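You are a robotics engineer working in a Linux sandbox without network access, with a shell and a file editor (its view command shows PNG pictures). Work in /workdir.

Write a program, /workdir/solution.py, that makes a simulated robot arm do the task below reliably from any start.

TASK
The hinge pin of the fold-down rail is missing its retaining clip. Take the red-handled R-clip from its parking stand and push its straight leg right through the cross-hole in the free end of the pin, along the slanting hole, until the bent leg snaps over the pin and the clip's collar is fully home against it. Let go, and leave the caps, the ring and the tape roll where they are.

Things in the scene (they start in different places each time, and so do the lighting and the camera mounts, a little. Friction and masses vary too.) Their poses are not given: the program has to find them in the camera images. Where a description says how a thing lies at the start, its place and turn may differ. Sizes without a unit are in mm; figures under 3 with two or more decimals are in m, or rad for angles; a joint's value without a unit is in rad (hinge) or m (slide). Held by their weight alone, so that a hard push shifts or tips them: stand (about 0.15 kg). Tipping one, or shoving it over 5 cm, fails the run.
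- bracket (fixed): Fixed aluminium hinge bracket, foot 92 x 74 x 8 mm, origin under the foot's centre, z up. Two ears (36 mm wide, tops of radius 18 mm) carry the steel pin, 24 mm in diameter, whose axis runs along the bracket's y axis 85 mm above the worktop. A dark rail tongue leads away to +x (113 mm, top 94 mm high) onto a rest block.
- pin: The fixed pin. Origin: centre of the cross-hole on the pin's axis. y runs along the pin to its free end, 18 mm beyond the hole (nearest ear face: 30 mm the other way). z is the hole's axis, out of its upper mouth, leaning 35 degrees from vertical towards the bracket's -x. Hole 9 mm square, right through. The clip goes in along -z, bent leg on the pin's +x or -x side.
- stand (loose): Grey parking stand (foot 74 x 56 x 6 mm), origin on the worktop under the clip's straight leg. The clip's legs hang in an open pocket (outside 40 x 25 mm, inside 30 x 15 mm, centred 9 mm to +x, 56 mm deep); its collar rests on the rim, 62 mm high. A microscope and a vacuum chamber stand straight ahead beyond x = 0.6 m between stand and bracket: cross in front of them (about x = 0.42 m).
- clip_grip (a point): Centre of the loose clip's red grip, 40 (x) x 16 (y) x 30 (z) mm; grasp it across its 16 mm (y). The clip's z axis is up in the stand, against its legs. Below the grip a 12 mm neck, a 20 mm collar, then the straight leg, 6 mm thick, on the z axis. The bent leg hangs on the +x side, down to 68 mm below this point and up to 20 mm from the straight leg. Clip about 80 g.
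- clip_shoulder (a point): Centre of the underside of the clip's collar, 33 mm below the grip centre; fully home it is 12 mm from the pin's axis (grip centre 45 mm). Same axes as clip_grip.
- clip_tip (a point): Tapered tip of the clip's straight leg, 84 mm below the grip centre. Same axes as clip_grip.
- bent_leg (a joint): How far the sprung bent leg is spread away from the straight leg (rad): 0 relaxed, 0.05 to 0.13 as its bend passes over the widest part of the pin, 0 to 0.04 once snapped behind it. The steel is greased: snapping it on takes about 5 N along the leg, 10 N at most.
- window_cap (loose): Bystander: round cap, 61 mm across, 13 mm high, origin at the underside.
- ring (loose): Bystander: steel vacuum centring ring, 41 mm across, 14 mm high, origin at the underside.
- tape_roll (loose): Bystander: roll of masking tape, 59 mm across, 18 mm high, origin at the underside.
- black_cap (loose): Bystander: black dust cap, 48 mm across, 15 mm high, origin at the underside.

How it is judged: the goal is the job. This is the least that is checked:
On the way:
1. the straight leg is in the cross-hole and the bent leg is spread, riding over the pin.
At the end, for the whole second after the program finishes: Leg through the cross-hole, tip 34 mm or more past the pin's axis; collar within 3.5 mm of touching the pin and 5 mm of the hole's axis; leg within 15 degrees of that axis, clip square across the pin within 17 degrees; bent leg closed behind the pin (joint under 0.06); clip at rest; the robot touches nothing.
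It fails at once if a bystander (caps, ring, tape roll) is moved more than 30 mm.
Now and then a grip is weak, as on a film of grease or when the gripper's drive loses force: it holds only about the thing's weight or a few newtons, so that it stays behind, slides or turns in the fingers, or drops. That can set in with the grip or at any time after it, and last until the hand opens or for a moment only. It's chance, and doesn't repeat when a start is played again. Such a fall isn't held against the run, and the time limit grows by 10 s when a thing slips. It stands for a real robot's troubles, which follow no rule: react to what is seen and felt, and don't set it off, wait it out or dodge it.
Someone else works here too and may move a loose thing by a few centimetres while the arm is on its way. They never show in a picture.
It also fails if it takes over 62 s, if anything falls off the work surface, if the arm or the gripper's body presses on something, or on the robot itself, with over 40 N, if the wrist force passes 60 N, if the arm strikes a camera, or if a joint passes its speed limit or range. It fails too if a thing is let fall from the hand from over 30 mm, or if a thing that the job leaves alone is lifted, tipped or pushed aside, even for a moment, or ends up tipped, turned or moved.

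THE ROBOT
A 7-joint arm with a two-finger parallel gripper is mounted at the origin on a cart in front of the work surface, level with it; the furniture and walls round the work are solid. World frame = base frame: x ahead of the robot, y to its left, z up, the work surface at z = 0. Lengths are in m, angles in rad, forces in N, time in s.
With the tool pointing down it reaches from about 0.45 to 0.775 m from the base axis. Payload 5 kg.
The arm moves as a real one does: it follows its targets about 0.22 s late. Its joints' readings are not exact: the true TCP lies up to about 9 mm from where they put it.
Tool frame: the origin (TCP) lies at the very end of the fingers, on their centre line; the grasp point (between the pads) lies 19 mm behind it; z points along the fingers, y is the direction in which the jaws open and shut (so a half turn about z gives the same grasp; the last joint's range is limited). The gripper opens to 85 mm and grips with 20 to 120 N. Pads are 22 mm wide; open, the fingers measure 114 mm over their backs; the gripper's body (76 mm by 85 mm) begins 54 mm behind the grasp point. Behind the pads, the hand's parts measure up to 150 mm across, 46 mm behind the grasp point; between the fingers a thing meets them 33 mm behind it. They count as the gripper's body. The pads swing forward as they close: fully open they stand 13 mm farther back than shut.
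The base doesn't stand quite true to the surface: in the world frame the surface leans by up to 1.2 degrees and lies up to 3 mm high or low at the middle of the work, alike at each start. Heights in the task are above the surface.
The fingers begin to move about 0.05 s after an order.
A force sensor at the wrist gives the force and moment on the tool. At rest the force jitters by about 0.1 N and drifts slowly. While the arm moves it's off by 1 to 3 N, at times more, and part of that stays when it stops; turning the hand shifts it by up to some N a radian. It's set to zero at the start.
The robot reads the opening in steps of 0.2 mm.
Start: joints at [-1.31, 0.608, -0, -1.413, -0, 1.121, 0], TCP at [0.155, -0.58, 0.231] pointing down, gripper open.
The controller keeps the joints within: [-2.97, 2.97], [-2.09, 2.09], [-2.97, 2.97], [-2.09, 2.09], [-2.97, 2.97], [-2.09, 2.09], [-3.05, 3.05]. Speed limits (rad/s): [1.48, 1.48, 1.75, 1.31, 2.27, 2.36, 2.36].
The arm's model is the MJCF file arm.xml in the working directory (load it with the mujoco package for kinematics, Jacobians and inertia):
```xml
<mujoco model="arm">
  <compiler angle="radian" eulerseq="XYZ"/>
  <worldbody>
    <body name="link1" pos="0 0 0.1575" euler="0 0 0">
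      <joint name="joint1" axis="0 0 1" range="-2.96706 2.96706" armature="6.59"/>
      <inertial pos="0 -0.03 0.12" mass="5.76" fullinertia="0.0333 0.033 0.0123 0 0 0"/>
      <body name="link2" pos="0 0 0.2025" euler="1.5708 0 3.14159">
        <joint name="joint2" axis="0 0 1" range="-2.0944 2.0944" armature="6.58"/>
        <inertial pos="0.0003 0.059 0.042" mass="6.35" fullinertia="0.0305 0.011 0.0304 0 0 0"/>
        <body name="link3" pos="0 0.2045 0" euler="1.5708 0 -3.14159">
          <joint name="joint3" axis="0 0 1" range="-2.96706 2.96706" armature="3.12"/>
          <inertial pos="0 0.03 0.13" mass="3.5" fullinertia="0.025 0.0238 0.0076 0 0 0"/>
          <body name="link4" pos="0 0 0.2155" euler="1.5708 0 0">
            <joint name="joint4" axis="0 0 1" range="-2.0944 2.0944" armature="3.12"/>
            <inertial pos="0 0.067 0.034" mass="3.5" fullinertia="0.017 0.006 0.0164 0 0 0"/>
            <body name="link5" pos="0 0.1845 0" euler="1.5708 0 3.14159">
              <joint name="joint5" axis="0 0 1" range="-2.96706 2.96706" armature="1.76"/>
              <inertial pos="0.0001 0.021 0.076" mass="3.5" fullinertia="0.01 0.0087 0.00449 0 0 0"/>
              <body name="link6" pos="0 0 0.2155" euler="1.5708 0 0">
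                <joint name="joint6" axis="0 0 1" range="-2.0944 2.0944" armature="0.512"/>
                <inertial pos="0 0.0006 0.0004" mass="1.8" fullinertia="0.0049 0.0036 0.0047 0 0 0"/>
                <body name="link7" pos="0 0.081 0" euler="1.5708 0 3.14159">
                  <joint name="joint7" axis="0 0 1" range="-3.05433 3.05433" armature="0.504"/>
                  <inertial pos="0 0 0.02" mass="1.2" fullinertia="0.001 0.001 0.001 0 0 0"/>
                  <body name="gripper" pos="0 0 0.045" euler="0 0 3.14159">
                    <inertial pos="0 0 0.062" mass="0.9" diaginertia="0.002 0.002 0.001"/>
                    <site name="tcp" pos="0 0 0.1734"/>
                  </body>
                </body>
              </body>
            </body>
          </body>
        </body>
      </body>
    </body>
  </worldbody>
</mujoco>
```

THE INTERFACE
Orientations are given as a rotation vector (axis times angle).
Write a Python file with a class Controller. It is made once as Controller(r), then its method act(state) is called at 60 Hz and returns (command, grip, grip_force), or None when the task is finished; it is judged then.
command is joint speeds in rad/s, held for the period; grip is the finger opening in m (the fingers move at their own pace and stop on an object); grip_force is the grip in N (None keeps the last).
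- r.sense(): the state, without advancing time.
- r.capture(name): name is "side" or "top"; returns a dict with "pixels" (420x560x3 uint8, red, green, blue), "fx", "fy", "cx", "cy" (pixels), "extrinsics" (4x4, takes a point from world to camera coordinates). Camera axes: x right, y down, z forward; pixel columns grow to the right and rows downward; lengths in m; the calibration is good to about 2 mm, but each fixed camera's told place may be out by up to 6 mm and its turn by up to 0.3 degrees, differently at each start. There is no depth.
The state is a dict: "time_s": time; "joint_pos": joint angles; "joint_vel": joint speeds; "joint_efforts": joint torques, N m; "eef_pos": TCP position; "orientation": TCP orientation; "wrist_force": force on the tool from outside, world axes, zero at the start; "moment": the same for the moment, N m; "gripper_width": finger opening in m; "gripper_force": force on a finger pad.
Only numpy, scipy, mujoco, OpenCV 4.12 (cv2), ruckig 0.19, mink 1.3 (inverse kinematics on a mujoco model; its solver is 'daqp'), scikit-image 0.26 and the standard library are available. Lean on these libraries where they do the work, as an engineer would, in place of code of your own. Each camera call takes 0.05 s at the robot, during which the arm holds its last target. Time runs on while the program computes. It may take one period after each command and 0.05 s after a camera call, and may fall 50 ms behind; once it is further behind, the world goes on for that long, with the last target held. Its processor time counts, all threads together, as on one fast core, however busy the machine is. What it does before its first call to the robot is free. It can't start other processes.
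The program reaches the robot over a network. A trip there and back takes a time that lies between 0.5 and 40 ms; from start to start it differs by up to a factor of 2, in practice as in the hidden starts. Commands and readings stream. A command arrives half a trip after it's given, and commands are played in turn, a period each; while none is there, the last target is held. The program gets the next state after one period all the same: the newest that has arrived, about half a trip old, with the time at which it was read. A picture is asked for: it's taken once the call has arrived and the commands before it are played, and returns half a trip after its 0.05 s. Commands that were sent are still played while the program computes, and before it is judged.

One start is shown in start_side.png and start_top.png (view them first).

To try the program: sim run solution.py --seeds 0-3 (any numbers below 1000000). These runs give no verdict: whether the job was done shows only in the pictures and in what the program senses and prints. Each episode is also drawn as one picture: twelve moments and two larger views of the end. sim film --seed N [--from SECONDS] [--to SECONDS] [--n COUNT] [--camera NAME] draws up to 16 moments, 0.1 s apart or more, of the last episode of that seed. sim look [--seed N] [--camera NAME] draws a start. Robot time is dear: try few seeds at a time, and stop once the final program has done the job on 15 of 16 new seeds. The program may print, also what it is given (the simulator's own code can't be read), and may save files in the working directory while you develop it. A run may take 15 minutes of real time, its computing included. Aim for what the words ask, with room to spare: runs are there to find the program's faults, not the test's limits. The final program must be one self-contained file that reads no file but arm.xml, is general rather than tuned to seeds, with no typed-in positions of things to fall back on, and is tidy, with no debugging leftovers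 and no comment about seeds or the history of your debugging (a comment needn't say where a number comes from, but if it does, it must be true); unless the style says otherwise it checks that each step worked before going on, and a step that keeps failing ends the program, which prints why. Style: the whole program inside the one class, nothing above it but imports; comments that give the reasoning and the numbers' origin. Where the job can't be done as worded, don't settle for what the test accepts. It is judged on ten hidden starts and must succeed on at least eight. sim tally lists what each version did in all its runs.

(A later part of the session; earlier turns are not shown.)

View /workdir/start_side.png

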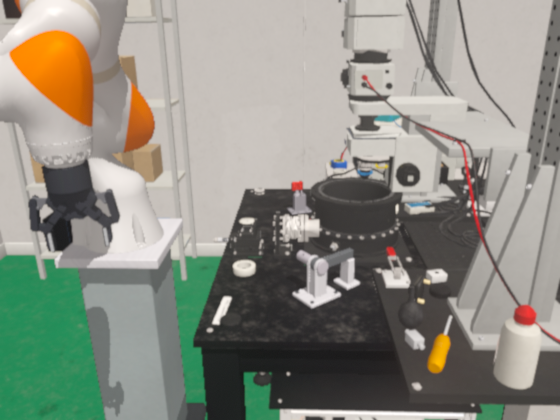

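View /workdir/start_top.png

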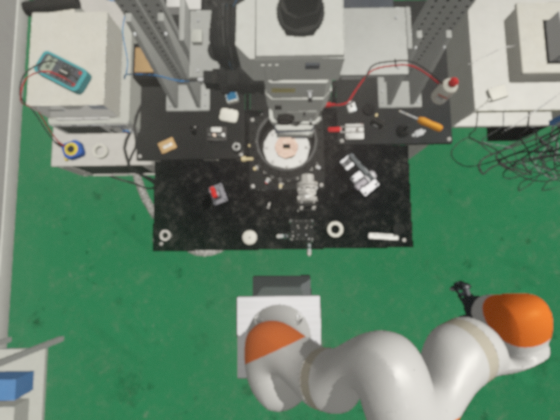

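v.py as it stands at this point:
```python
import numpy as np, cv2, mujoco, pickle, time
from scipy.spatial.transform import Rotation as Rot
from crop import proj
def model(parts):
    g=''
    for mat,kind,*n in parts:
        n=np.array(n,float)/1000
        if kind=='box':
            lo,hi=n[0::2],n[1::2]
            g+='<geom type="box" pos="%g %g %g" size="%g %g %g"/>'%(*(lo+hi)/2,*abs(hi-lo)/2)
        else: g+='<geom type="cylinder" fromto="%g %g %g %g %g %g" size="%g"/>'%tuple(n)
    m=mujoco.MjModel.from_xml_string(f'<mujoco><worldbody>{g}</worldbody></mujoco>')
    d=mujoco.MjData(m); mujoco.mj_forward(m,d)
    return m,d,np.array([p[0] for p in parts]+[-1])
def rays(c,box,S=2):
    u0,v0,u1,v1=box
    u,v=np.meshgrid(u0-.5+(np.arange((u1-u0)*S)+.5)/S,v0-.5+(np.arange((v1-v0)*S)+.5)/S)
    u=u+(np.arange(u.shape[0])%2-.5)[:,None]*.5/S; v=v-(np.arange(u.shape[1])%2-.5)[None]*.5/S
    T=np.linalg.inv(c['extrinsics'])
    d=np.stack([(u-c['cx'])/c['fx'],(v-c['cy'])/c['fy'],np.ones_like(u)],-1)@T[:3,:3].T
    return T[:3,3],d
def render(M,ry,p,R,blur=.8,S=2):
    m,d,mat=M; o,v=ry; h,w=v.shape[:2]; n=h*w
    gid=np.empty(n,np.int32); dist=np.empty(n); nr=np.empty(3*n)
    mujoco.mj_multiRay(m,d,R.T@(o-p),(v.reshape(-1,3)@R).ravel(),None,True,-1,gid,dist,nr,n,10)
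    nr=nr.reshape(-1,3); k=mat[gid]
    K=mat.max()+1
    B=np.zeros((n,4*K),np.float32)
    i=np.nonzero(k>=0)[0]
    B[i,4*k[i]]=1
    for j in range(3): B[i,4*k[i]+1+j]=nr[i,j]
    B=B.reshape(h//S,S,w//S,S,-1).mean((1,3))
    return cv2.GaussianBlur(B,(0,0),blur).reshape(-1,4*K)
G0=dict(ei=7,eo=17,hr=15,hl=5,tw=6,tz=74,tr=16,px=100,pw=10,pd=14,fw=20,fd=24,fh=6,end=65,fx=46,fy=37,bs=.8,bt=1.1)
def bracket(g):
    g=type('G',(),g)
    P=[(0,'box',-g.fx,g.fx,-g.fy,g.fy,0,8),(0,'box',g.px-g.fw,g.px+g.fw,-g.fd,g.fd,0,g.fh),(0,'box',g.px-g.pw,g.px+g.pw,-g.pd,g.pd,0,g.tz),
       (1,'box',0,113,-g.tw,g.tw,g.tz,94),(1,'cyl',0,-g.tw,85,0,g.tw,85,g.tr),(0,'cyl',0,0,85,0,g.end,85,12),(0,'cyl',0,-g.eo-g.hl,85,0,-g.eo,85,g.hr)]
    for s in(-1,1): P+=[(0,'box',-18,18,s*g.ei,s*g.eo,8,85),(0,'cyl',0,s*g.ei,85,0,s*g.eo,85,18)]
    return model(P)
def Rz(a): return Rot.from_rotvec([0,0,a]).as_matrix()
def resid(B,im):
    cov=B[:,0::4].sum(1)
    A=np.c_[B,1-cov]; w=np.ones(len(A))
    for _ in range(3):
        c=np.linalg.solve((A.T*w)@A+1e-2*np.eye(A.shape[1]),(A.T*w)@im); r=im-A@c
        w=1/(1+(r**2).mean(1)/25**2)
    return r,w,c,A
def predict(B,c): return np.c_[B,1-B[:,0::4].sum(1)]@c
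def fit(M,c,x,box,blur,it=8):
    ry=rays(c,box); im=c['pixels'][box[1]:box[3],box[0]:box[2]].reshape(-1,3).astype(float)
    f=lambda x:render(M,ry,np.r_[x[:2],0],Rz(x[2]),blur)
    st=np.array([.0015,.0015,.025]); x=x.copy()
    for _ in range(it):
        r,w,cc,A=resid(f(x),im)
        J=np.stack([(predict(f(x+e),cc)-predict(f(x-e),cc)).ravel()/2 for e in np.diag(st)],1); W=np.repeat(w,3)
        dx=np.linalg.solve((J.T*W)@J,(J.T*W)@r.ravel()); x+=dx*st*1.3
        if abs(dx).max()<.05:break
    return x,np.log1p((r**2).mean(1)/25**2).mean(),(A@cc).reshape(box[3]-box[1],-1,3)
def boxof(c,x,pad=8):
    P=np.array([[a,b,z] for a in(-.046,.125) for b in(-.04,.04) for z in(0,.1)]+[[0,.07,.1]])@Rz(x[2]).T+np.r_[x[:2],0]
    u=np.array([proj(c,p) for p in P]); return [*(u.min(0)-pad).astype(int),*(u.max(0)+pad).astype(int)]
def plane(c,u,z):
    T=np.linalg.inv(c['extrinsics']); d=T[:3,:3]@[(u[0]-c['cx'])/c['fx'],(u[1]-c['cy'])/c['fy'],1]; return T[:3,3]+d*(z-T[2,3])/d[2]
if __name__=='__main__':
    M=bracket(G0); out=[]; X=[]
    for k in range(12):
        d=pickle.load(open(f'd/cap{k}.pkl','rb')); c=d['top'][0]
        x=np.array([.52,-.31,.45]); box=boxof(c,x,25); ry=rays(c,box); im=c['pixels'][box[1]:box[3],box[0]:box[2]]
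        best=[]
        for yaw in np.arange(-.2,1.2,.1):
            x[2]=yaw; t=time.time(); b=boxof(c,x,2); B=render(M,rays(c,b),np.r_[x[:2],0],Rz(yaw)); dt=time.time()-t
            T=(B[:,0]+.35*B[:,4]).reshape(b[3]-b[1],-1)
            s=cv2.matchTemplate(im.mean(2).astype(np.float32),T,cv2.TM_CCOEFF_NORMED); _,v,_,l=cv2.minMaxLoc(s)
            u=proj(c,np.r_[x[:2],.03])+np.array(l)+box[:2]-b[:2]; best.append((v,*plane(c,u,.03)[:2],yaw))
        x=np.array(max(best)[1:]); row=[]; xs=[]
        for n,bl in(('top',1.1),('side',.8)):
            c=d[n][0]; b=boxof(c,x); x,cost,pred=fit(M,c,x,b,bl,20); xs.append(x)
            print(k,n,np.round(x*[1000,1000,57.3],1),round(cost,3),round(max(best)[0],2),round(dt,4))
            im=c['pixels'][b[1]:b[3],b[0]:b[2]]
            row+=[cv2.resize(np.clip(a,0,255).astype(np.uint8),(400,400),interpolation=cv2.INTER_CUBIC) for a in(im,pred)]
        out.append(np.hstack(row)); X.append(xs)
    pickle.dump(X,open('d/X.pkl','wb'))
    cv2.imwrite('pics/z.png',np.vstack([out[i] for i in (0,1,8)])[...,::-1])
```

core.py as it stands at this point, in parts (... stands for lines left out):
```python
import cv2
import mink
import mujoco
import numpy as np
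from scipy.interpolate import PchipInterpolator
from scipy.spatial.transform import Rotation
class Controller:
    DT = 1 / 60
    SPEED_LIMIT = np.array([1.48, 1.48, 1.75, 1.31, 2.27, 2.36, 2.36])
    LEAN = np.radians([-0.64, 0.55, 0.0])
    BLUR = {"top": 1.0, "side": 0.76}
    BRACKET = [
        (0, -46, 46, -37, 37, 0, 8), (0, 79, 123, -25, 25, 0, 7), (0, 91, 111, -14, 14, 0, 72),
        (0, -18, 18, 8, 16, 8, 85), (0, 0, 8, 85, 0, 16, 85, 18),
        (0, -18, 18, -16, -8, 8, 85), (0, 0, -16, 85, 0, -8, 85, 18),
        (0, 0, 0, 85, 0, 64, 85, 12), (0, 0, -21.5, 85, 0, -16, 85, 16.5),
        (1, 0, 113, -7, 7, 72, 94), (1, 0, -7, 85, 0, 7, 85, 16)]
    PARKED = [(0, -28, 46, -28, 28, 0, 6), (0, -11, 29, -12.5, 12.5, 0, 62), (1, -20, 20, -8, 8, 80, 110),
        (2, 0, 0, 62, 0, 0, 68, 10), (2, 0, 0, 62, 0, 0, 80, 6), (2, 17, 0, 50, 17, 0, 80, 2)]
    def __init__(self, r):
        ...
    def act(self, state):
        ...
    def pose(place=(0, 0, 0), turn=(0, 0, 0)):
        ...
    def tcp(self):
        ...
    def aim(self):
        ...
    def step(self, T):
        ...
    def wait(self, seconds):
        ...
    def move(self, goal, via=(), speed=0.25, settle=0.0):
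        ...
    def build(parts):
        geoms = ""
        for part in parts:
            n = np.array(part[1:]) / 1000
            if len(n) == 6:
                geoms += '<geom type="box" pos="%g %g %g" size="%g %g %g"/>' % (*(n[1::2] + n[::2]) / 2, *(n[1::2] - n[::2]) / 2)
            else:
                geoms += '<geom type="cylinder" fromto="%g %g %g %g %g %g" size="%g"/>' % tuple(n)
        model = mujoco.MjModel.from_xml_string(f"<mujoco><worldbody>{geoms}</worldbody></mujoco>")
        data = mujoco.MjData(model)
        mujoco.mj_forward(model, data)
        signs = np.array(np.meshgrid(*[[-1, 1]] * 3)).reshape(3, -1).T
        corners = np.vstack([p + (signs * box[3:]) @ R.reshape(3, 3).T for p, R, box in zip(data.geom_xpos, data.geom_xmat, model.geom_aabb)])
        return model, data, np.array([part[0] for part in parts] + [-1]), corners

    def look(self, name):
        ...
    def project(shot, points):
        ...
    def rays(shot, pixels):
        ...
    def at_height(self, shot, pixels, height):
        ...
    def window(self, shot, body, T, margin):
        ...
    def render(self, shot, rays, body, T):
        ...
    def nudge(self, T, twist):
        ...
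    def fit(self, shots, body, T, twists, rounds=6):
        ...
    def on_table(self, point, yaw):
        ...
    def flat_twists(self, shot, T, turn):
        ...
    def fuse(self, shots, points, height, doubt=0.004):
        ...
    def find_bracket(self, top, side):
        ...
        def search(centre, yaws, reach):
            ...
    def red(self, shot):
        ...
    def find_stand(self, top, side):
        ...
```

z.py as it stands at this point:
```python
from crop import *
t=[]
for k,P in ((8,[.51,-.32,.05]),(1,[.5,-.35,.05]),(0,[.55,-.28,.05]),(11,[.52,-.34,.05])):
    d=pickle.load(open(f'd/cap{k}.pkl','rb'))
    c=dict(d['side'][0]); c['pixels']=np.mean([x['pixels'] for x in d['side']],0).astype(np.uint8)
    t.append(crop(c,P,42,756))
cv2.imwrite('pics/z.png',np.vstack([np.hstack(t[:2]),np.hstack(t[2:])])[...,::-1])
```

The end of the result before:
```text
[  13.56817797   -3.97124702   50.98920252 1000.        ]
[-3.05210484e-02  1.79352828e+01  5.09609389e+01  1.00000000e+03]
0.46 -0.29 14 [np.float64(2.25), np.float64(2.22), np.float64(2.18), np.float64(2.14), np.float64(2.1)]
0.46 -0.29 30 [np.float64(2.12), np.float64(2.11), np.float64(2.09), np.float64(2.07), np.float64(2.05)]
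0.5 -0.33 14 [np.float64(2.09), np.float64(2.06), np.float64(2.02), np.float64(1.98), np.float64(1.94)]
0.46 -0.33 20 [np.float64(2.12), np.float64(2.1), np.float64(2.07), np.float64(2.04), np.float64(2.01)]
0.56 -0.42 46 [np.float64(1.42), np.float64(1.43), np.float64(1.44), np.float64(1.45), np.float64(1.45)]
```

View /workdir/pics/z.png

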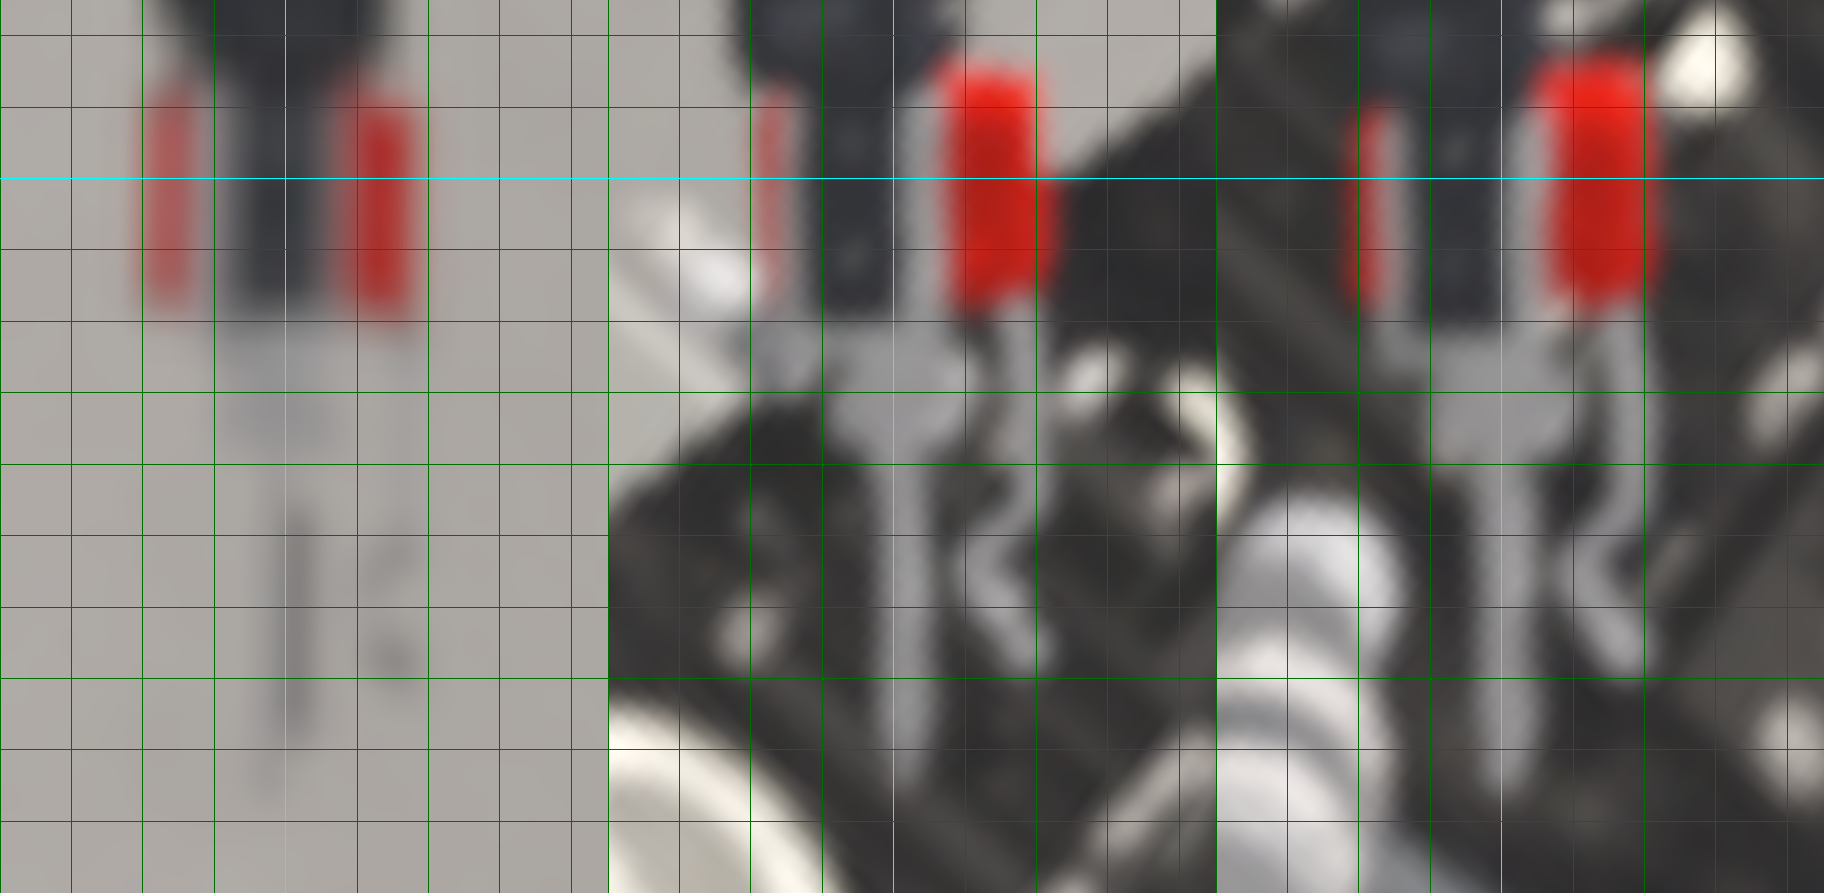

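```bash
cd /workdir; cat > t2.py <<'E'
from core import *
c=Controller; rng=np.random.default_rng(0); need=[]
for i in range(3000):
    x,y,yaw=rng.uniform([.455,-.425,13],[.565,-.285,47])
    pin=c.pose([x,y,.005],[0,0,np.radians(yaw)])@c.pose([0,.046,.085],[0,-np.radians(35),0])
    for tilt in range(0,45,5):
        q=[]
        for p in([0,0,.134],[0,.036,.07],[0,0,.045]):
            w=(pin@c.pose(p,[0,np.radians(tilt),0])@[0,0,.2854,1])[:3]-[0,0,.36]; q.append(np.arccos((w@w-.3364)/.336))
        if max(q)<2.04: break
    need.append(tilt)
print(np.bincount(np.array(need)//5)/3000)
E
python t2.py
```

```text
[0.876      0.02966667 0.03133333 0.03       0.02233333 0.00966667
 0.001     ]
```

```bash
cd /workdir; cat > solution.py <<'E'
import cv2
import mink
import mujoco
import numpy as np
from scipy.interpolate import PchipInterpolator
from scipy.spatial.transform import Rotation


class Controller:
    """Takes the R-clip from its stand and snaps it through the hinge pin.

    The cameras and the joint readings are each out by several mm, while the leg has 1.5 mm of
    play in the hole. So absolute positions only bring the clip near the pin. There the side
    camera measures the clip against the bracket in one picture, which cancels both errors, and a
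    touch on the pin's end gives the one direction which that camera cannot see.

    Poses are 4x4 matrices. The job is a generator that yields joint speeds, one per period.
    """

    DT = 1 / 60
    SPEED_LIMIT = np.array([1.48, 1.48, 1.75, 1.31, 2.27, 2.36, 2.36])

    # From the task, in m: grip centre to the leg's tip; grip centre to the pin's axis when home;
    # the pin's radius; the grip's thickness; the grip centre's height in the stand (62 + 33).
    LEG, HOME, PIN_RADIUS, GRIP_THICKNESS, PARKED_HEIGHT = 0.084, 0.045, 0.012, 0.016, 0.095
    # The fingertips reach this far past the grip centre: nearly all of the 30 mm grip is covered,
    # and 13 mm are left above the collar for errors in height.
    BITE = 0.014
    # The wrist's moments refer to a point this far behind the TCP (moment over force in touches).
    SENSOR_ARM = 0.218

    # The worktop in the base frame, the same at each start. The lean was fitted to pictures of
    # the bracket; the height under the base puts the surface at z = 0 about 0.5 m ahead.
    LEAN, LEVEL_HEIGHT = np.radians([-0.64, 0.55, 0.0]), 0.005
    # The cameras' blur in pixels, from the same fit.
    BLUR = {"top": 1.0, "side": 0.76}

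    # Shapes in mm, each part led by a colour number: boxes (x0, x1, y0, y1, z0, z1) and cylinders
    # (one end, other end, radius). Sizes that the task leaves out were measured in pictures.
    BRACKET = [
        (0, -46, 46, -37, 37, 0, 8),                                      # foot
        (0, 79, 123, -25, 25, 0, 7), (0, 91, 111, -14, 14, 0, 72),        # rest block
        (0, -18, 18, 8, 16, 8, 85), (0, 0, 8, 85, 0, 16, 85, 18),         # ears
        (0, -18, 18, -16, -8, 8, 85), (0, 0, -16, 85, 0, -8, 85, 18),
        (0, 0, 0, 85, 0, 64, 85, 12), (0, 0, -21.5, 85, 0, -16, 85, 16.5),  # pin and its head
        (1, 0, 113, -7, 7, 72, 94), (1, 0, -7, 85, 0, 7, 85, 16)]         # rail tongue
    PARKED = [
        (0, -28, 46, -28, 28, 0, 6), (0, -11, 29, -12.5, 12.5, 0, 62),    # stand
        (1, -20, 20, -8, 8, 80, 110),                                     # grip
        (2, 0, 0, 62, 0, 0, 68, 10), (2, 0, 0, 62, 0, 0, 80, 6), (2, 17, 0, 50, 17, 0, 80, 2)]
    STEEL = [
        (0, 0, 0, -15, 0, 0, -27, 6), (0, 0, 0, -27, 0, 0, -33, 10),      # neck and collar
        (0, 0, 0, -33, 0, 0, -80, 3), (0, 0, 0, -80, 0, 0, -84, 2),       # straight leg
        (0, 17, 0, -15, 17, 0, -45, 2.2), (0, 17, 0, -45, 10.5, 0, -55, 2.2),  # bent leg
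        (0, 10.5, 0, -55, 19, 0, -68, 2.2)]
    GRIP = [(1, -20, 20, -8, 8, -15, 15)]

    def __init__(self, r):
        cv2.setNumThreads(1)
        self.r = r
        model = mujoco.MjModel.from_xml_path("arm.xml")
        self.arm = mink.Configuration(model)  # holds the joint targets sent so far
        self.reach = mink.FrameTask("tcp", "site", position_cost=1.0, orientation_cost=0.5)
        self.elbow_up = mink.PostureTask(model, cost=[0, 0, 3e-3, 0, 0, 0, 0])
        self.elbow_up.set_target(np.zeros(7))
        self.limits = [mink.ConfigurationLimit(model, min_distance_from_limits=0.015)]
        self.bracket_shape, self.parked_shape = self.build(self.BRACKET), self.build(self.PARKED)
        self.steel_shape, self.clip_shape = self.build(self.STEEL), self.build(self.STEEL + self.GRIP)
        self.level = self.pose([0, 0, self.LEVEL_HEIGHT], self.LEAN)
        self.opening, self.squeeze = 0.060, 20.0
        self.steps = self.job()

    def act(self, state):
        self.state = state
        try:
            return next(self.steps), self.opening, self.squeeze
        except StopIteration:
            return None
        except RuntimeError as reason:
            self.say(f"giving up: {reason}")
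            return None

    def say(self, text):
        print(f"{self.state['time_s']:5.1f} s  {text}")

    # ------------------------------------------------------------------ the job

    def job(self):
        self.arm.update(self.state["joint_pos"])
        top, side = self.look("top"), self.look("side")
        self.backdrop = side["pixels"]
        self.find_pin(top, side)
        self.find_parked_clip(top, side)
        self.choose_tilt()
        yield from self.take_from_stand()
        yield from self.thread()
        yield from self.seat_and_release()

    def choose_tilt(self):
        """Leaning the hand 35 degrees towards the base folds the elbow to its limit (2.09) if the
        bracket stands near. A grasp slanted about the closing direction keeps the wrist out."""
        for self.tilt in np.radians(np.arange(0, 31, 5)):
            hands = [self.pin @ self.pose(at) @ self.hand_on_clip(0)
                     for at in ([0, 0, self.LEG + 0.05], [0, 0.036, self.LEG - 0.014])]
            if all(abs(self.solve(hand, self.arm.q)[3]) < 2.04 for hand in hands):
                return

    def hand_on_clip(self, half_turn):
        return (self.pose(turn=[0, 0, half_turn]) @ self.pose(turn=[0, self.tilt, 0])
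                @ self.pose([0, 0, -self.BITE], [np.pi, 0, 0]))

    def crossing(self, goal):
        """Waypoints in front of the microscope, if the goal lies on its other side."""
        here, there = np.sign(self.aim()[1, 3]), np.sign(goal[1, 3])
        sides = [] if here == there else [here, there]
        return [self.pose([0.425, 0.1 * side, 0.21], [np.pi, 0, 0]) for side in sides]

    def take_from_stand(self):
        for _ in range(5):
            # Of the two grasps take the one that turns the wrist least. The hole takes the bent
            # leg on either side, so the clip's seat on the pin turns along with that choice.
            half_turn = 0.0 if self.parked[0, 0] > 0 else np.pi
            self.grasp = self.hand_on_clip(half_turn)
            self.seat = self.pin @ self.pose(turn=[0, 0, half_turn])
            self.held = np.linalg.inv(self.grasp)  # the clip in the hand's frame
            self.opening = 0.060
            above = self.parked @ self.pose([0, 0, 0.055]) @ self.grasp
            yield from self.travel(*self.crossing(above), above)
            yield from self.wait(0.25)

            # The wrist now hides the clip from above, but the side camera shows if it has moved.
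            spot = self.red_spot(self.look("side"), self.parked[:3, 3], 6)
            if spot is None or np.linalg.norm(spot - self.parked_spot) > 0.6:
                self.say("the clip has moved: looking again")
                yield from self.travel(self.pose([0.425, -0.1 * np.sign(above[1, 3]), 0.21], [np.pi, 0, 0]))
                yield from self.wait(0.3)
                self.find_parked_clip(self.look("top"), self.look("side"))
                continue

            if (yield from self.move(self.parked @ self.grasp, 0.05, guard=8.0)):
                yield from self.close_on_clip()
            else:
                self.say("the fingers met something on the way down")
            # 51 mm of leg, and room for the clip to have slid to the fingertips.
            yield from self.move(self.nudge(self.aim(), [*self.level[:3, 2] * 0.095, 0, 0, 0]), 0.12)
            yield from self.wait(0.15)
            if self.holding():
                self.say("clip taken")
                return
            self.say("the clip stayed behind")
        raise RuntimeError("could not take the clip from its stand")

    def close_on_clip(self):
        """Closes slowly. If one pad arrives first, the hand centres itself instead of shoving."""
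        self.opening, self.squeeze = min(self.opening, 0.046), 20.0
        rest = yield from self.at_rest("moment")
        hand = self.tcp()
        while self.opening > self.GRIP_THICKNESS + 0.001:
            self.opening -= 0.035 * self.DT
            yield np.zeros(7)
            push = self.side_force(rest, hand[:3, 3], hand[:3, 1])
            if abs(push) > 0.15:  # about what it takes to rock the clip on its collar
                self.opening = self.state["gripper_width"]
                off_centre = np.sign(push) * (self.opening - self.GRIP_THICKNESS) / 2
                self.say(f"centring by {off_centre * 1e3:.1f} mm")
                if abs(off_centre) > 0.0015:
                    yield from self.move(self.aim() @ self.pose([0, off_centre, 0]), 0.03)
                break
        while self.opening > 0.010:
            self.opening -= 0.05 * self.DT
            yield np.zeros(7)
        self.opening, self.squeeze = 0.0, 100.0
        yield from self.wait(0.3)

    def holding(self):
        return abs(self.state["gripper_width"] - self.GRIP_THICKNESS) < 0.004

    def hand_for(self, x, y, z):
        """The hand's pose that puts the leg's tip at (x, y, z) in the seat's frame, on its axis."""
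        return self.seat @ self.pose([x, y, z + self.LEG]) @ np.linalg.inv(self.held)

    def tip(self):
        """Where the leg's tip is believed to be, in the seat's frame."""
        return (np.linalg.inv(self.seat) @ self.tcp() @ self.held @ [0, 0, -self.LEG, 1])[:3]

    def thread(self):
        """Carries the clip to the pin and enters the hole, as far as it goes without force."""
        waiting = self.hand_for(0, 0, 0.05)
        yield from self.travel(*self.crossing(waiting), waiting, pace=0.45)
        for _ in range(3):
            yield from self.sight_clip()
            yield from self.touch_pin_end()
            # The clip may slip at any time, so it is measured until it stays where it was put.
            for _ in range(3):
                yield from self.move(self.hand_for(0, 0, self.PIN_RADIUS + 0.008), 0.06)
                shift, turn = yield from self.sight_clip()
                if shift < 0.004 and turn < np.radians(4):
                    break
            yield from self.move(self.hand_for(0, 0, self.PIN_RADIUS + 0.004), 0.06)
            # The bent leg is 16 mm shorter and meets the pin once the tip is about 10 mm past
            # the axis. Up to there any force or any shift of the clip means a miss.
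            if not (yield from self.push(-0.006, lambda z: 0.008 if z > 0.005 else 0.016, 6.0)):
                before = self.held
                shift, turn = yield from self.sight_clip()
                if shift < 0.006 and turn < np.radians(7):
                    self.held = before
                    self.say("leg in the hole")
                    return
            self.say("missed the hole")
            yield from self.move(self.nudge(self.aim(), [*self.seat[:3, 2] * 0.045, 0, 0, 0]), 0.06)
        raise RuntimeError("could not get the leg into the hole")

    def touch_pin_end(self):
        """Feels for the pin's end face with the side of the leg, and corrects self.held by it."""
        out = self.pin[:3, 1] @ self.seat[:3, 1]  # +1 or -1: the way to the free end
        # 18 mm of pin, 3 mm of leg and 15 mm for the errors of camera and arm.
        yield from self.move(self.hand_for(0, out * 0.036, 0.025), 0.08)
        if not (yield from self.move(self.hand_for(0, out * 0.036, -0.014), 0.06, guard=8.0)):
            raise RuntimeError("the clip met something beside the pin")
        rest = yield from self.at_rest("moment")
        target, outward = self.aim(), self.pin[:3, 1]
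        contact = self.seat[:3, 3] + 0.018 * outward
        while self.side_force(rest, contact, outward) < 0.5:
            if out * self.tip()[1] < 0.004:
                raise RuntimeError("the pin's end was not where the cameras put it")
            target = self.nudge(target, [*-outward * 0.012 * self.DT, 0, 0, 0])
            yield self.step(target)
        error = 0.021 - out * self.tip()[1]
        self.say(f"pin's end felt {error * 1e3:.1f} mm off")
        # The side camera's measurement holds anywhere along its line of sight.
        sight_line = contact - self.side_eye
        clip = self.nudge(self.tcp() @ self.held, [*sight_line * error / (sight_line @ outward), 0, 0, 0])
        self.held = np.linalg.inv(self.tcp()) @ clip
        # The target leads the arm by 3 mm: take that back at once, before the force builds up.
        yield self.step(self.nudge(self.tcp(), [*outward * 0.001, 0, 0, 0]))
        yield from self.move(self.hand_for(0, out * 0.026, self.tip()[2]), 0.06)
        yield from self.move(self.hand_for(0, out * 0.026, self.PIN_RADIUS + 0.010), 0.08)

    def push(self, depth, speed, limit):
        """Moves the tip down the hole to z = depth, giving way to side forces. Returns True if
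        the force along the hole reached the limit first."""
        rest = yield from self.at_rest("wrist_force")
        target, axis = self.aim(), self.seat[:3, 2]
        force = np.zeros(3)
        while self.tip()[2] > depth + 0.002:  # the arm runs on by about 2 mm
            force += 0.5 * (self.state["wrist_force"] - rest - force)
            if force @ axis > limit:
                lead = (self.state["eef_pos"] - target[:3, 3]) @ axis
                yield self.step(self.nudge(target, [*axis * lead, 0, 0, 0]))
                return True
            # At about 10 N/mm of stiffness, 0.3 mm/s per N settles in 0.3 s: slower than the
            # arm's lag, so it does not ring. The first newton may be the sensor's error.
            across = force - axis * (force @ axis)
            give = 0.0003 * across * max(0.0, 1 - 1.0 / (np.linalg.norm(across) + 1e-9))
            target = self.nudge(target, [*(give - axis * speed(self.tip()[2])) * self.DT, 0, 0, 0])
            yield self.step(target)
        return False

    def seat_and_release(self):
        home = self.HOME - self.LEG
        for _ in range(4):
            # The snap takes 10 N at most, so 15 N is the collar, met slowly to keep the peak low.
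            # If no stop comes within 6 mm of its place, the clip is sliding in the fingers.
            stopped = yield from self.push(home - 0.008, lambda z: 0.014 if z > home + 0.007 else 0.005, 15.0)
            short = self.tip()[2] - home
            self.say(f"{'stopped' if stopped else 'no stop felt'}, {short * 1e3:.1f} mm short of home")
            yield from self.wait(0.2)
            self.opening, self.squeeze = 0.036, 20.0  # any wider and a finger is over the ear
            yield from self.wait(0.4)
            yield from self.move(self.nudge(self.aim(), [*self.seat[:3, 2] * 0.065, 0, 0, 0]), 0.08)
            yield from self.wait(0.3)
            height = self.height_on_pin()
            self.say(f"grip seen {(height - self.HOME) * 1e3:.1f} mm above home")
            if stopped and abs(height - self.HOME) < 0.005:
                self.say("the clip is home")
                return
            # The hole holds the clip meanwhile. Grasp it afresh, in the plane found by touch.
            sideways = (self.held @ self.grasp)[1, 3]
            self.held = self.pose([0, sideways, 0]) @ np.linalg.inv(self.grasp)
            yield from self.move(self.hand_for(0, 0, height - self.LEG + 0.045), 0.08)
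            if not (yield from self.move(self.hand_for(0, 0, height - self.LEG), 0.05, guard=8.0)):
                raise RuntimeError("the fingers met something on the way to the clip")
            yield from self.close_on_clip()
            if not self.holding():
                raise RuntimeError("could not grasp the clip on the pin")
        raise RuntimeError("could not push the clip home")

    # ------------------------------------------------------------------ poses and motion

    @staticmethod
    def pose(place=(0, 0, 0), turn=(0, 0, 0)):
        T = np.eye(4)
        T[:3, :3] = Rotation.from_rotvec(turn).as_matrix()
        T[:3, 3] = place
        return T

    def nudge(self, T, twist):
        """T shifted and turned about its own origin; the twist is in world axes."""
        moved = self.pose(T[:3, 3] + twist[:3], twist[3:])
        moved[:3, :3] = moved[:3, :3] @ T[:3, :3]
        return moved

    def tcp(self):
        return self.pose(self.state["eef_pos"], self.state["orientation"])

    def aim(self):
        return self.arm.get_transform_frame_to_world("tcp", "site").as_matrix()

    def joint_speeds(self, arm, T):
        self.reach.set_target(mink.SE3.from_matrix(T))
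        return mink.solve_ik(arm, [self.reach, self.elbow_up], self.DT, "daqp", 1e-5, limits=self.limits)

    def solve(self, T, start):
        arm = mink.Configuration(self.arm.model, start)
        for _ in range(40):
            change = self.joint_speeds(arm, T) * self.DT
            arm.integrate_inplace(change, min(1.0, 0.3 / (np.abs(change).max() + 1e-9)))
            if np.abs(change).max() < 1e-3:
                break
        return arm.q

    def send(self, speeds):
        speeds = speeds / max(1.0, np.max(np.abs(speeds) / (0.8 * self.SPEED_LIMIT)))
        self.arm.integrate_inplace(speeds, self.DT)
        return speeds

    def step(self, T):
        return self.send(self.joint_speeds(self.arm, T))

    def wait(self, seconds):
        for _ in range(round(seconds / self.DT)):
            yield np.zeros(7)

    def ease(self, seconds):
        t = np.linspace(0, 1, int(seconds / self.DT) + 2)[1:]
        return t * t * (3 - 2 * t)

    def travel(self, *poses, pace=0.6):
        """A long move through the poses, splined in joint space so that it stays within range."""
        knots = [self.arm.q]
        for T in poses:
            knots.append(self.solve(T, knots[-1]))
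            yield np.zeros(7)
        along = np.r_[0, np.cumsum(np.abs(np.diff(knots, axis=0) / self.SPEED_LIMIT).max(1) + 1e-6)]
        path = PchipInterpolator(along / along[-1], knots)
        for s in self.ease(max(1.5 * along[-1] / pace, 0.8)):
            yield self.send((path(s) - self.arm.q) / self.DT)

    def move(self, goal, speed, guard=np.inf):
        """A straight move. Stops and returns False if a force above the guard opposes it."""
        start, rest = self.aim(), self.state["wrist_force"]
        shift = goal[:3, 3] - start[:3, 3]
        turn = Rotation.from_matrix(goal[:3, :3] @ start[:3, :3].T).as_rotvec()
        length = np.linalg.norm(shift) + 1e-9
        for s in self.ease(max(length / speed, np.linalg.norm(turn) / 0.4, 0.2)):
            if (rest - self.state["wrist_force"]) @ shift / length > guard:
                yield self.step(self.nudge(self.tcp(), [*-0.003 * shift / length, 0, 0, 0]))
                return False
            yield self.step(self.nudge(start, s * np.r_[shift, turn]))
        return True

    def settle(self):
        """Waits out the arm's lag."""
        for _ in range(45):
            if np.linalg.norm(self.state["eef_pos"] - self.aim()[:3, 3]) < 0.0005:
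                return
            yield np.zeros(7)

    def at_rest(self, reading):
        """The sensor's zero shifts with every move, so each touch takes a fresh one."""
        yield from self.settle()
        samples = []
        for _ in range(6):
            yield np.zeros(7)
            samples.append(self.state[reading])
        return np.mean(samples, axis=0)

    def side_force(self, rest, point, direction):
        """The force along a direction at a point, from the moment: ten times less noisy."""
        hand = self.tcp()
        lever = np.cross(point - hand[:3, 3] + self.SENSOR_ARM * hand[:3, 2], direction)
        return (self.state["moment"] - rest) @ lever / (lever @ lever)

    # ------------------------------------------------------------------ finding things

    def find_pin(self, top, side):
        grey = top["pixels"].mean(2).astype(np.float32)

        def best_match(centre, yaws, reach):
            matches = []
            for yaw in yaws:
                T = self.on_table(centre, yaw)
                low, high, rays = self.window(top, self.bracket_shape, T, 2)
                layers = self.render(top, rays, self.bracket_shape, T)
                # The tongue is about a third as bright as the aluminium.
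                score, shift = self.slide([grey], [layers[..., 0] + 0.35 * layers[..., 4]], low, reach,
                                          cv2.TM_CCOEFF_NORMED)
                pixel = self.project(top, T[:3, 3]) + shift
                matches.append((score, yaw, self.at_height(top, pixel, 0)))
            return max(matches, key=lambda match: match[0])

        # Perspective differs over the worktop, so each half is searched with its own templates.
        _, yaw, centre = max((best_match(np.array([0.55, y, 0]), np.radians(np.arange(0, 360, 12)), 55)
                              for y in (-0.3, 0.3)), key=lambda match: match[0])
        score, yaw, centre = best_match(centre, yaw + np.radians([-8, -4, 0, 4, 8]), 5)
        if score < 0.7:
            raise RuntimeError("the bracket was not found")
        from_top, _ = self.fit_standing(top, self.bracket_shape, self.on_table(centre, yaw))
        from_side, _ = self.fit_standing(side, self.bracket_shape, from_top)
        bracket = from_side.copy()  # the side camera's pixels are finer: its turn is used
        bracket[:3, 3] = self.fuse([top, side], [from_top[:3, 3], from_side[:3, 3]])
        # The hole is 30 mm beyond the ear's face, which was measured at y = 16 mm.
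        self.pin = bracket @ self.pose([0, 0.046, 0.085], [0, -np.radians(35), 0])
        # Shifted by this, the side camera agrees exactly with the pin's pose.
        self.side_shift = bracket[:3, 3] - from_side[:3, 3]
        self.side_eye = side["place"][:3, 3] + self.side_shift

    def find_parked_clip(self, top, side):
        count, labels, stats, centres = cv2.connectedComponentsWithStats(self.red(top["pixels"]).astype(np.uint8))
        places = self.at_height(top, centres, self.PARKED_HEIGHT)
        # The lab's other red things lie beyond the arm's reach.
        blobs = [i for i in range(1, count) if 0.33 < places[i, 0] < 0.72 and abs(places[i, 1]) < 0.55
                 and stats[i, cv2.CC_STAT_AREA] > 25]
        if not blobs:
            raise RuntimeError("the clip was not found")
        blob = max(blobs, key=lambda i: stats[i, cv2.CC_STAT_AREA])
        outline = self.at_height(top, np.argwhere(labels == blob)[:, ::-1], self.PARKED_HEIGHT)
        long_way = np.linalg.eigh(np.cov(outline[:, :2].T))[1][:, 1]
        yaw = np.arctan2(long_way[1], long_way[0])
        # The pocket sits off centre, which tells on which side the bent leg is.
        options = []
        for turn in (yaw, yaw + np.pi):
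            from_top, top_misfit = self.fit_standing(top, self.parked_shape, self.on_table(places[blob], turn))
            from_side, side_misfit = self.fit_standing(side, self.parked_shape, from_top, turning=False)
            options.append((top_misfit + side_misfit, from_top, from_side))
        _, stand, from_side = min(options, key=lambda option: option[0])
        stand[:3, 3] = self.fuse([top, side], [stand[:3, 3], from_side[:3, 3]])
        self.parked = stand @ self.pose([0, 0, self.PARKED_HEIGHT])
        self.parked_spot = self.red_spot(side, self.parked[:3, 3], 6)
        if self.parked_spot is None:
            raise RuntimeError("the clip is not in its stand")

    def sight_clip(self):
        """Measures the held clip from the side and updates self.held. The pads leave it three
        freedoms, all in its own plane. Returns how far its tip has shifted and it has turned."""
        yield from self.settle()
        if not self.holding():
            raise RuntimeError("the clip was dropped")
        side = self.look("side", self.side_shift)
        expected = self.tcp() @ self.held
        normal, eye = expected[:3, 1], side["place"][:3, 3]

        # Coarse search. Steel is what has changed since the start and is lighter than the worktop.
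        pixels = side["pixels"]
        low, high, _ = self.window(side, self.clip_shape, expected, 20)
        grey = pixels.mean(2)
        lighter = np.clip((grey - np.percentile(grey[low[1]:high[1], low[0]:high[0]], 35) - 15) / 40, 0, 1)
        changed = np.clip(cv2.absdiff(pixels, self.backdrop).max(2) / 30, 0, 1)
        red = self.red(pixels)
        maps = [(lighter * changed * ~red).astype(np.float32), red.astype(np.float32)]
        matches = []
        for pitch in np.radians(np.arange(-42, 43, 6)):
            T = self.nudge(expected, [0, 0, 0, *normal * pitch])
            low, _, rays = self.window(side, self.clip_shape, T, 4)
            layers = self.render(side, rays, self.clip_shape, T)
            thin = layers[..., 0] - cv2.GaussianBlur(layers[..., 0], (0, 0), 2.5)
            score, shift = self.slide(maps, [thin, 0.3 * layers[..., 4]], low, 16, cv2.TM_CCORR)
            ray = self.rays(side, self.project(side, T[:3, 3]) + shift)
            T[:3, 3] = eye + ray * ((T[:3, 3] - eye) @ normal) / (ray @ normal)
            matches.append((score, T))
        _, clip = max(matches, key=lambda match: match[0])

        # A finger hides most of the grip, so the fine fit uses the steel alone.
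        twists = np.array([[*clip[:3, 0] * 0.002, 0, 0, 0], [*clip[:3, 2] * 0.003, 0, 0, 0],
                           [0, 0, 0, *normal * 0.04]])
        clip, _ = self.fit(side, self.steel_shape, clip, twists, self.backdrop)
        self.held = np.linalg.inv(self.tcp()) @ clip
        change = np.linalg.inv(expected) @ clip
        shift = np.linalg.norm((change @ [0, 0, -self.LEG, 1])[:3] + [0, 0, self.LEG])
        return shift, abs(np.arctan2(change[0, 2], change[2, 2]))

    def height_on_pin(self):
        """How far the released clip's grip centre lies from the pin's axis, along the hole."""
        side = self.look("side", self.side_shift)
        spot = self.red_spot(side, self.seat[:3, 3] + 0.06 * self.seat[:3, 2], 16)
        if spot is None:
            raise RuntimeError("the clip is not on the pin")
        lines = np.c_[self.seat[:3, 2], -self.rays(side, spot)]
        return np.linalg.lstsq(lines, side["place"][:3, 3] - self.seat[:3, 3], rcond=None)[0][0]

    @staticmethod
    def red(pixels):
        r, g, b = np.moveaxis(pixels.astype(np.int16), 2, 0)
        return (r - np.maximum(g, b) > 45) & (r > 1.5 * g) & (g - b < 30)  # not the arm's orange

    def red_spot(self, shot, point, radius):
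        """The centre of the largest red blob within a radius (in pixels) of a point, or None."""
        count, _, stats, centres = cv2.connectedComponentsWithStats(self.red(shot["pixels"]).astype(np.uint8))
        near = np.linalg.norm(centres - self.project(shot, point), axis=1) < radius
        areas = np.where(near, stats[:, cv2.CC_STAT_AREA], 0)[1:]
        return centres[1 + areas.argmax()] if count > 1 and areas.max() > 30 else None

    # ------------------------------------------------------------------ cameras

    def look(self, name, shift=0.0):
        shot = dict(self.r.capture(name), name=name)
        shot["place"] = np.linalg.inv(shot["extrinsics"])
        shot["place"][:3, 3] += shift
        return shot

    @staticmethod
    def project(shot, points):
        p = (points - shot["place"][:3, 3]) @ shot["place"][:3, :3]
        return p[..., :2] / p[..., 2:] * [shot["fx"], shot["fy"]] + [shot["cx"], shot["cy"]]

    @staticmethod
    def rays(shot, pixels):
        xy = (pixels - np.array([shot["cx"], shot["cy"]])) / [shot["fx"], shot["fy"]]
        return xy @ shot["place"][:3, :2].T + shot["place"][:3, 2]

    def at_height(self, shot, pixels, height):
        eye, rays, up = shot["place"][:3, 3], self.rays(shot, pixels), self.level[:3, 2]
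        return eye + rays * ((height + (self.level[:3, 3] - eye) @ up) / (rays @ up))[..., None]

    def on_table(self, point, yaw):
        x, y, _ = (point - self.level[:3, 3]) @ self.level[:3, :3]
        return self.level @ self.pose([x, y, 0], [0, 0, yaw])

    def fuse(self, shots, points):
        """The point nearest to the cameras' lines of sight and to the worktop. The worktop is
        known about twice as well as a line of sight (2 mm against 4 mm): four times the weight."""
        up = self.level[:3, 2]
        A = 4 * np.outer(up, up)
        b = A @ self.level[:3, 3]
        for shot, point in zip(shots, points):
            line = point - shot["place"][:3, 3]
            across = np.eye(3) - np.outer(line, line) / (line @ line)
            A, b = A + across, b + across @ point
        return np.linalg.solve(A, b)

    # ------------------------------------------------------------------ fitting shapes to pictures

    @staticmethod
    def build(parts):
        """A shape: a MuJoCo model to cast rays at, its parts' colour numbers, and their corners."""
        geoms = ""
        for part in parts:
            n = np.array(part[1:]) / 1000
            if len(n) == 6:
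                centre, half = (n[1::2] + n[::2]) / 2, (n[1::2] - n[::2]) / 2
                geoms += '<geom type="box" pos="%g %g %g" size="%g %g %g"/>' % (*centre, *half)
            else:
                geoms += '<geom type="cylinder" fromto="%g %g %g %g %g %g" size="%g"/>' % tuple(n)
        model = mujoco.MjModel.from_xml_string(f"<mujoco><worldbody>{geoms}</worldbody></mujoco>")
        data = mujoco.MjData(model)
        mujoco.mj_forward(model, data)
        signs = np.array(np.meshgrid(*[[-1, 1]] * 3)).reshape(3, -1).T
        corners = np.vstack([place + (signs * box[3:]) @ turn.reshape(3, 3).T
                             for place, turn, box in zip(data.geom_xpos, data.geom_xmat, model.geom_aabb)])
        return {"model": model, "data": data, "colours": np.array([part[0] for part in parts]), "corners": corners}

    def window(self, shot, shape, T, margin):
        """The pixel box around a shape, and four rays for each pixel in it. The rays are
        staggered so that level and upright edges also move in quarter pixels."""
        size = np.array(shot["pixels"].shape[1::-1])
        pixels = self.project(shot, shape["corners"] @ T[:3, :3].T + T[:3, 3])
        low = np.clip(pixels.min(0) - margin, 0, size - 4).astype(int)
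        high = np.clip(pixels.max(0) + margin + 1, low + 4, size).astype(int)
        u, v = np.meshgrid(*[np.arange(a - 0.25, b - 0.5, 0.5) for a, b in zip(low, high)])
        u += np.resize([-0.125, 0.125], u.shape[0])[:, None]
        v += np.resize([0.125, -0.125], v.shape[1])
        return low, high, self.rays(shot, np.dstack([u, v]))

    def render(self, shot, rays, shape, T):
        """Four blurred layers for each colour: its cover and its surface normal. Under most
        lighting the shape's picture is close to a weighted sum of them."""
        h, w = rays.shape[:2]
        hit, distance, normal = np.empty(h * w, np.int32), np.empty(h * w), np.empty(h * w * 3)
        mujoco.mj_multiRay(shape["model"], shape["data"], (shot["place"][:3, 3] - T[:3, 3]) @ T[:3, :3],
                           (rays.reshape(-1, 3) @ T[:3, :3]).ravel(), None, True, -1, hit, distance, normal, h * w, 10)
        seen = np.flatnonzero(hit >= 0)
        layers = np.zeros((h * w, shape["colours"].max() + 1, 4), np.float32)
        layers[seen, shape["colours"][hit[seen]]] = np.c_[np.ones(len(seen)), normal.reshape(-1, 3)[seen]]
        layers = cv2.resize(layers.reshape(h, w, -1), (w // 2, h // 2), interpolation=cv2.INTER_AREA)
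        return cv2.GaussianBlur(layers, (0, 0), self.BLUR[shot["name"]])

    @staticmethod
    def slide(images, templates, low, reach, method):
        """The best summed match of templates that belong at pixel `low`, and its offset."""
        a, b = np.maximum(low - reach, 0), low + templates[0].shape[::-1] + reach
        scores = sum(cv2.matchTemplate(image[a[1]:b[1], a[0]:b[0]], template, method)
                     for image, template in zip(images, templates))
        _, score, _, at = cv2.minMaxLoc(scores)
        return score, a + at - low

    def fit_standing(self, shot, shape, T, turning=True):
        """Fits a thing on the worktop: its place across the line of sight, and its yaw."""
        pixel = np.linalg.norm(shot["place"][:3, 3] - T[:3, 3]) / shot["fx"]
        twists = [[*shot["place"][:3, k] * pixel, 0, 0, 0] for k in (0, 1)]
        if turning:
            twists.append([0, 0, 0, *self.level[:3, 2] * pixel / np.abs(shape["corners"][:, 0]).max()])
        return self.fit(shot, shape, T, np.array(twists))

    def fit(self, shot, shape, T, twists, backdrop=None):
        """Gauss-Newton fit of a pose along the given twists, each about a pixel's worth. Colours
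        are solved for on the way, and what lies behind the shape is filled in from around it, on
        top of the backdrop if there is one. Returns the pose and the misfit left."""
        low, high, rays = self.window(shot, shape, T, 7)
        box = np.s_[low[1]:high[1], low[0]:high[0]]
        patch = shot["pixels"][box].astype(float)
        base = np.full_like(patch, 128) if backdrop is None else backdrop[box].astype(float)
        novel = np.clip(patch - base + 128, 0, 255).astype(np.uint8)

        def light(values):  # the blur acts on light, which pixel values encode with gamma 2.2
            return (np.clip(values, 0, 255).reshape(-1, 3) / 255) ** 2.2

        def layers_at(pose):
            return self.render(shot, rays, shape, pose).reshape(patch.size // 3, -1)

        for _ in range(10):
            layers = layers_at(T)
            cover = layers[:, ::4].sum(1, keepdims=True)
            hidden = cv2.dilate((cover > 0.05).reshape(patch.shape[:2]).astype(np.uint8), np.ones((3, 3)))
            behind = light(base + cv2.inpaint(novel, hidden, 2, cv2.INPAINT_NS) - 128)
            own = light(patch) - behind * (1 - cover)
            weight = np.ones(len(own))
            for _ in range(3):  # Cauchy weights keep shadows and clutter from pulling
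                weighted = layers.T * weight
                colours = np.linalg.solve(weighted @ layers + 0.01 * np.eye(layers.shape[1]), weighted @ own)
                misfit = own - layers @ colours
                weight = 1 / (1 + (misfit ** 2).mean(1) / 0.1 ** 2)
            changes = [layers_at(self.nudge(T, t / 2)) - layers_at(self.nudge(T, -t / 2)) for t in twists]
            J = np.array([(c @ colours - behind * c[:, ::4].sum(1, keepdims=True)).ravel() for c in changes])
            weighted = J * np.repeat(weight, 3)
            update = np.linalg.solve(weighted @ J.T + 1e-3 * np.eye(len(twists)), weighted @ misfit.ravel())
            T = self.nudge(T, np.clip(1.3 * update, -1.5, 1.5) @ twists)
            if np.abs(update).max() < 0.05:
                break
        return T, -np.log(weight).sum()
E
cat > dbg.txt <<'E'


Base = Controller
class Controller(Base):
    def __init__(s,r):
        s.shots=[]; s.log=[]; s.marks=[]; s.msgs=[]; super().__init__(r)
    def look(s,name,shift=0.0):
        sh=super().look(name,shift); s.shots.append((sh,dict(s.state),getattr(s,'held',None))); return sh
    def say(s,t): super().say(t); s.msgs.append((s.state['time_s'],t))
    def sight_clip(s):
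        old=s.held
        r=yield from super().sight_clip()
        d=np.linalg.inv(old)@s.held; tip=(d@[0,0,-.084,1])[:3]+[0,0,.084]
        s.marks.append((len(s.shots)-1,s.tcp()@s.held))
        print('        sight dtip',np.round(tip*1e3,1),'pitch %.1f'%np.degrees(np.arctan2(d[0,2],d[2,2])),'tip',np.round(s.tip()*1e3,1))
        return r
    def choose_tilt(s):
        super().choose_tilt(); print('        pin',np.round(s.pin[:3,3],3),'yaw %.0f'%np.degrees(np.arctan2(-s.pin[0,1],s.pin[1,1])),'clip',np.round(s.parked[:3,3],3),'tilt',round(np.degrees(s.tilt)))
    def act(s,st):
        import pickle
        out=super().act(st)
        ok=hasattr(s,'seat')
        s.log.append(np.r_[st['time_s'],s.tip() if ok else np.zeros(3),st['wrist_force']@s.seat[:3,:3] if ok else np.zeros(3),st['moment'],st['gripper_width'],st['gripper_force'],st['joint_pos'],st['eef_pos']])
        if out is None:
            name='d/r_%d_%d.pkl'%(s.pin[0,3]*1e3,-s.pin[1,3]*1e3); print('        ',name)
            pickle.dump(dict(shots=s.shots,log=np.array(s.log),marks=s.marks,msgs=s.msgs,pin=s.pin,seat=s.seat),open(name,'wb'))
        return out
E
cat > off.py <<'E'
import pickle,time,numpy as np
from solution import Controller
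for k in range(12):
    d=pickle.load(open(f'd/cap{k}.pkl','rb'))
    class R:
        def capture(s,n): return d[n][0]
    c=Controller(R()); c.state=d['st']; c.arm.update(c.state['joint_pos']); t=time.time()
    top,side=c.look('top'),c.look('side'); c.find_pin(top,side); c.find_parked_clip(top,side); c.choose_tilt()
    print(k,np.round(c.pin[:3,3]*1e3),np.round(c.side_shift*1e3,1),np.round(c.parked[:3,3]*1e3),np.round(np.degrees([np.arctan2(-c.pin[0,1],c.pin[1,1]),np.arctan2(c.parked[1,0],c.parked[0,0]),c.tilt]),1),np.round(c.parked_spot-c.project(side,c.parked[:3,3]),1),round(time.time()-t,2))
E
OMP_NUM_THREADS=1 python off.py
```

```text
0 [ 503. -259.   87.] [-3.8 -0.3  6.2] [492. 243.  91.] [46.6 -5.5  0. ] [1.  2.3] 1.3
1 [ 456. -366.   90.] [ 1.6  0.1 -0.2] [466. 290.  92.] [14.8 11.2  0. ] [-0.4  0.3] 0.95
2 [ 434. -298.   89.] [-1.7 -0.1  1.5] [424. 290.  91.] [ 34.5 -19.9   0. ] [0.8 1.8] 0.82
3 [ 511. -311.   89.] [ 1.2  0.2 -2.2] [529. 313.  92.] [ 17.8 -23.6   0. ] [-0.9 -0.1] 0.8
4 [ 546. -265.   87.] [-2.7 -0.3  2.9] [515. 272.  91.] [ 17.3 -19.3   0. ] [0.2 0.3] 0.75
5 [ 535. -286.   88.] [ 0.   0.  -1.5] [465. 215.  93.] [ 24.8 -26.5   0. ] [-0.8 -0.6] 0.78
6 [ 508. -326.   89.] [-1.4 -0.1 -3. ] [552. 279.  91.] [ 27.9 -10.    0. ] [0.7 0.1] 0.85
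7 [ 530. -357.   89.] [ 3.2  0.4 -0.5] [492. 211.  92.] [22.7 18.2  0. ] [-0.6  0.3] 0.95
8 [ 466. -375.   90.] [5.2 0.3 0.1] [467. 288.  92.] [41.6 22.8  0. ] [-1.5 -0.3] 1.06
9 [ 493. -260.   88.] [-1.5 -0.1  2.8] [549. 228.  91.] [41.2 -8.3  0. ] [0.4 1.6] 0.85
10 [ 490. -371.   90.] [ 0.2  0.2 -3.3] [451. 167.  94.] [19.8 19.9  0. ] [-0.3 -0.6] 0.91
11 [ 483. -325.   90.] [-3.8 -0.1 -3.4] [460. 302.  92.] [ 15.4 -23.5   0. ] [ 0.8 -0.3] 0.96
```

```bash
cd /workdir; cat solution.py dbg.txt > dev.py; sim run dev.py --seeds 0-2
```

```text
seed 0: ran (27.05 s, 0.16 s of it while the program computed)
  peaks (forces smoothed over 0.04 s; joint_speed as a share of its limit): {'wrist_N': 27.8, 'joint_speed': 0.59}
  printed:
            pin [ 0.456 -0.366  0.09 ] yaw 15 clip [0.466 0.29  0.092] tilt 0
      7.6 s  clip taken
            sight dtip [ 2.8 -0.  -1.2] pitch 0.1 tip [ 2.8  0.5 48.7]
     15.8 s  pin's end felt 3.1 mm off
            sight dtip [-0.1  0.   0.1] pitch -0.0 tip [-0.2  0.5 20.1]
            sight dtip [-1.  -0.   1.7] pitch 0.9 tip [-1.1  0.  -5.6]
     20.6 s  leg in the hole
     24.0 s  stopped, -1.2 mm short of home
     25.7 s  grip seen 1.1 mm above home
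     25.7 s  the clip is home
             d/r_456_366.pkl
seed 1: ran (27.7 s, 0.43 s of it while the program computed)
  peaks (forces smoothed over 0.04 s; joint_speed as a share of its limit): {'wrist_N': 23.36, 'joint_speed': 0.61}
  printed:
            pin [ 0.503 -0.259  0.087] yaw 47 clip [0.492 0.243 0.091] tilt 0
      7.9 s  clip taken
            sight dtip [ 4.6 -0.   3.8] pitch -0.5 tip [ 4.3  0.5 53.8]
     16.6 s  pin's end felt 6.9 mm off
            sight dtip [-0.3 -0.   1.1] pitch -0.1 tip [-0.3  0.4 21.2]
            sight dtip [-0.7 -0.   1.8] pitch -1.3 tip [-0.7  0.  -5.4]
     21.5 s  leg in the hole
     24.6 s  stopped, 0.3 mm short of home
     26.3 s  grip seen 0.9 mm above home
     26.3 s  the clip is home
             d/r_502_258.pkl
seed 2: ran (28.19 s, 0.22 s of it while the program computed)
  peaks (forces smoothed over 0.04 s; joint_speed as a share of its limit): {'wrist_N': 26.84, 'joint_speed': 0.63}
  printed:
            pin [ 0.511 -0.311  0.089] yaw 18 clip [0.529 0.312 0.092] tilt 0
      8.2 s  clip taken
            sight dtip [ -2.1  -0.  -16. ] pitch 2.3 tip [-2.2  0.5 34. ]
     16.9 s  pin's end felt 4.4 mm off
            sight dtip [-0.3 -0.  -0.2] pitch -0.1 tip [-0.3  0.5 19.8]
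            sight dtip [-1.   0.   0.3] pitch 0.4 tip [-1.1 -0.  -7.1]
     21.7 s  leg in the hole
     25.1 s  stopped, -1.2 mm short of home
     26.8 s  grip seen -0.2 mm above home
     26.8 s  the clip is home
             d/r_511_311.pkl
seed 0 drawn, picture: /workdir/pics/film_16_0.png
seed 1 drawn, picture: /workdir/pics/film_16_1.png
seed 2 drawn, picture: /workdir/pics/film_16_2.png
3 run
```

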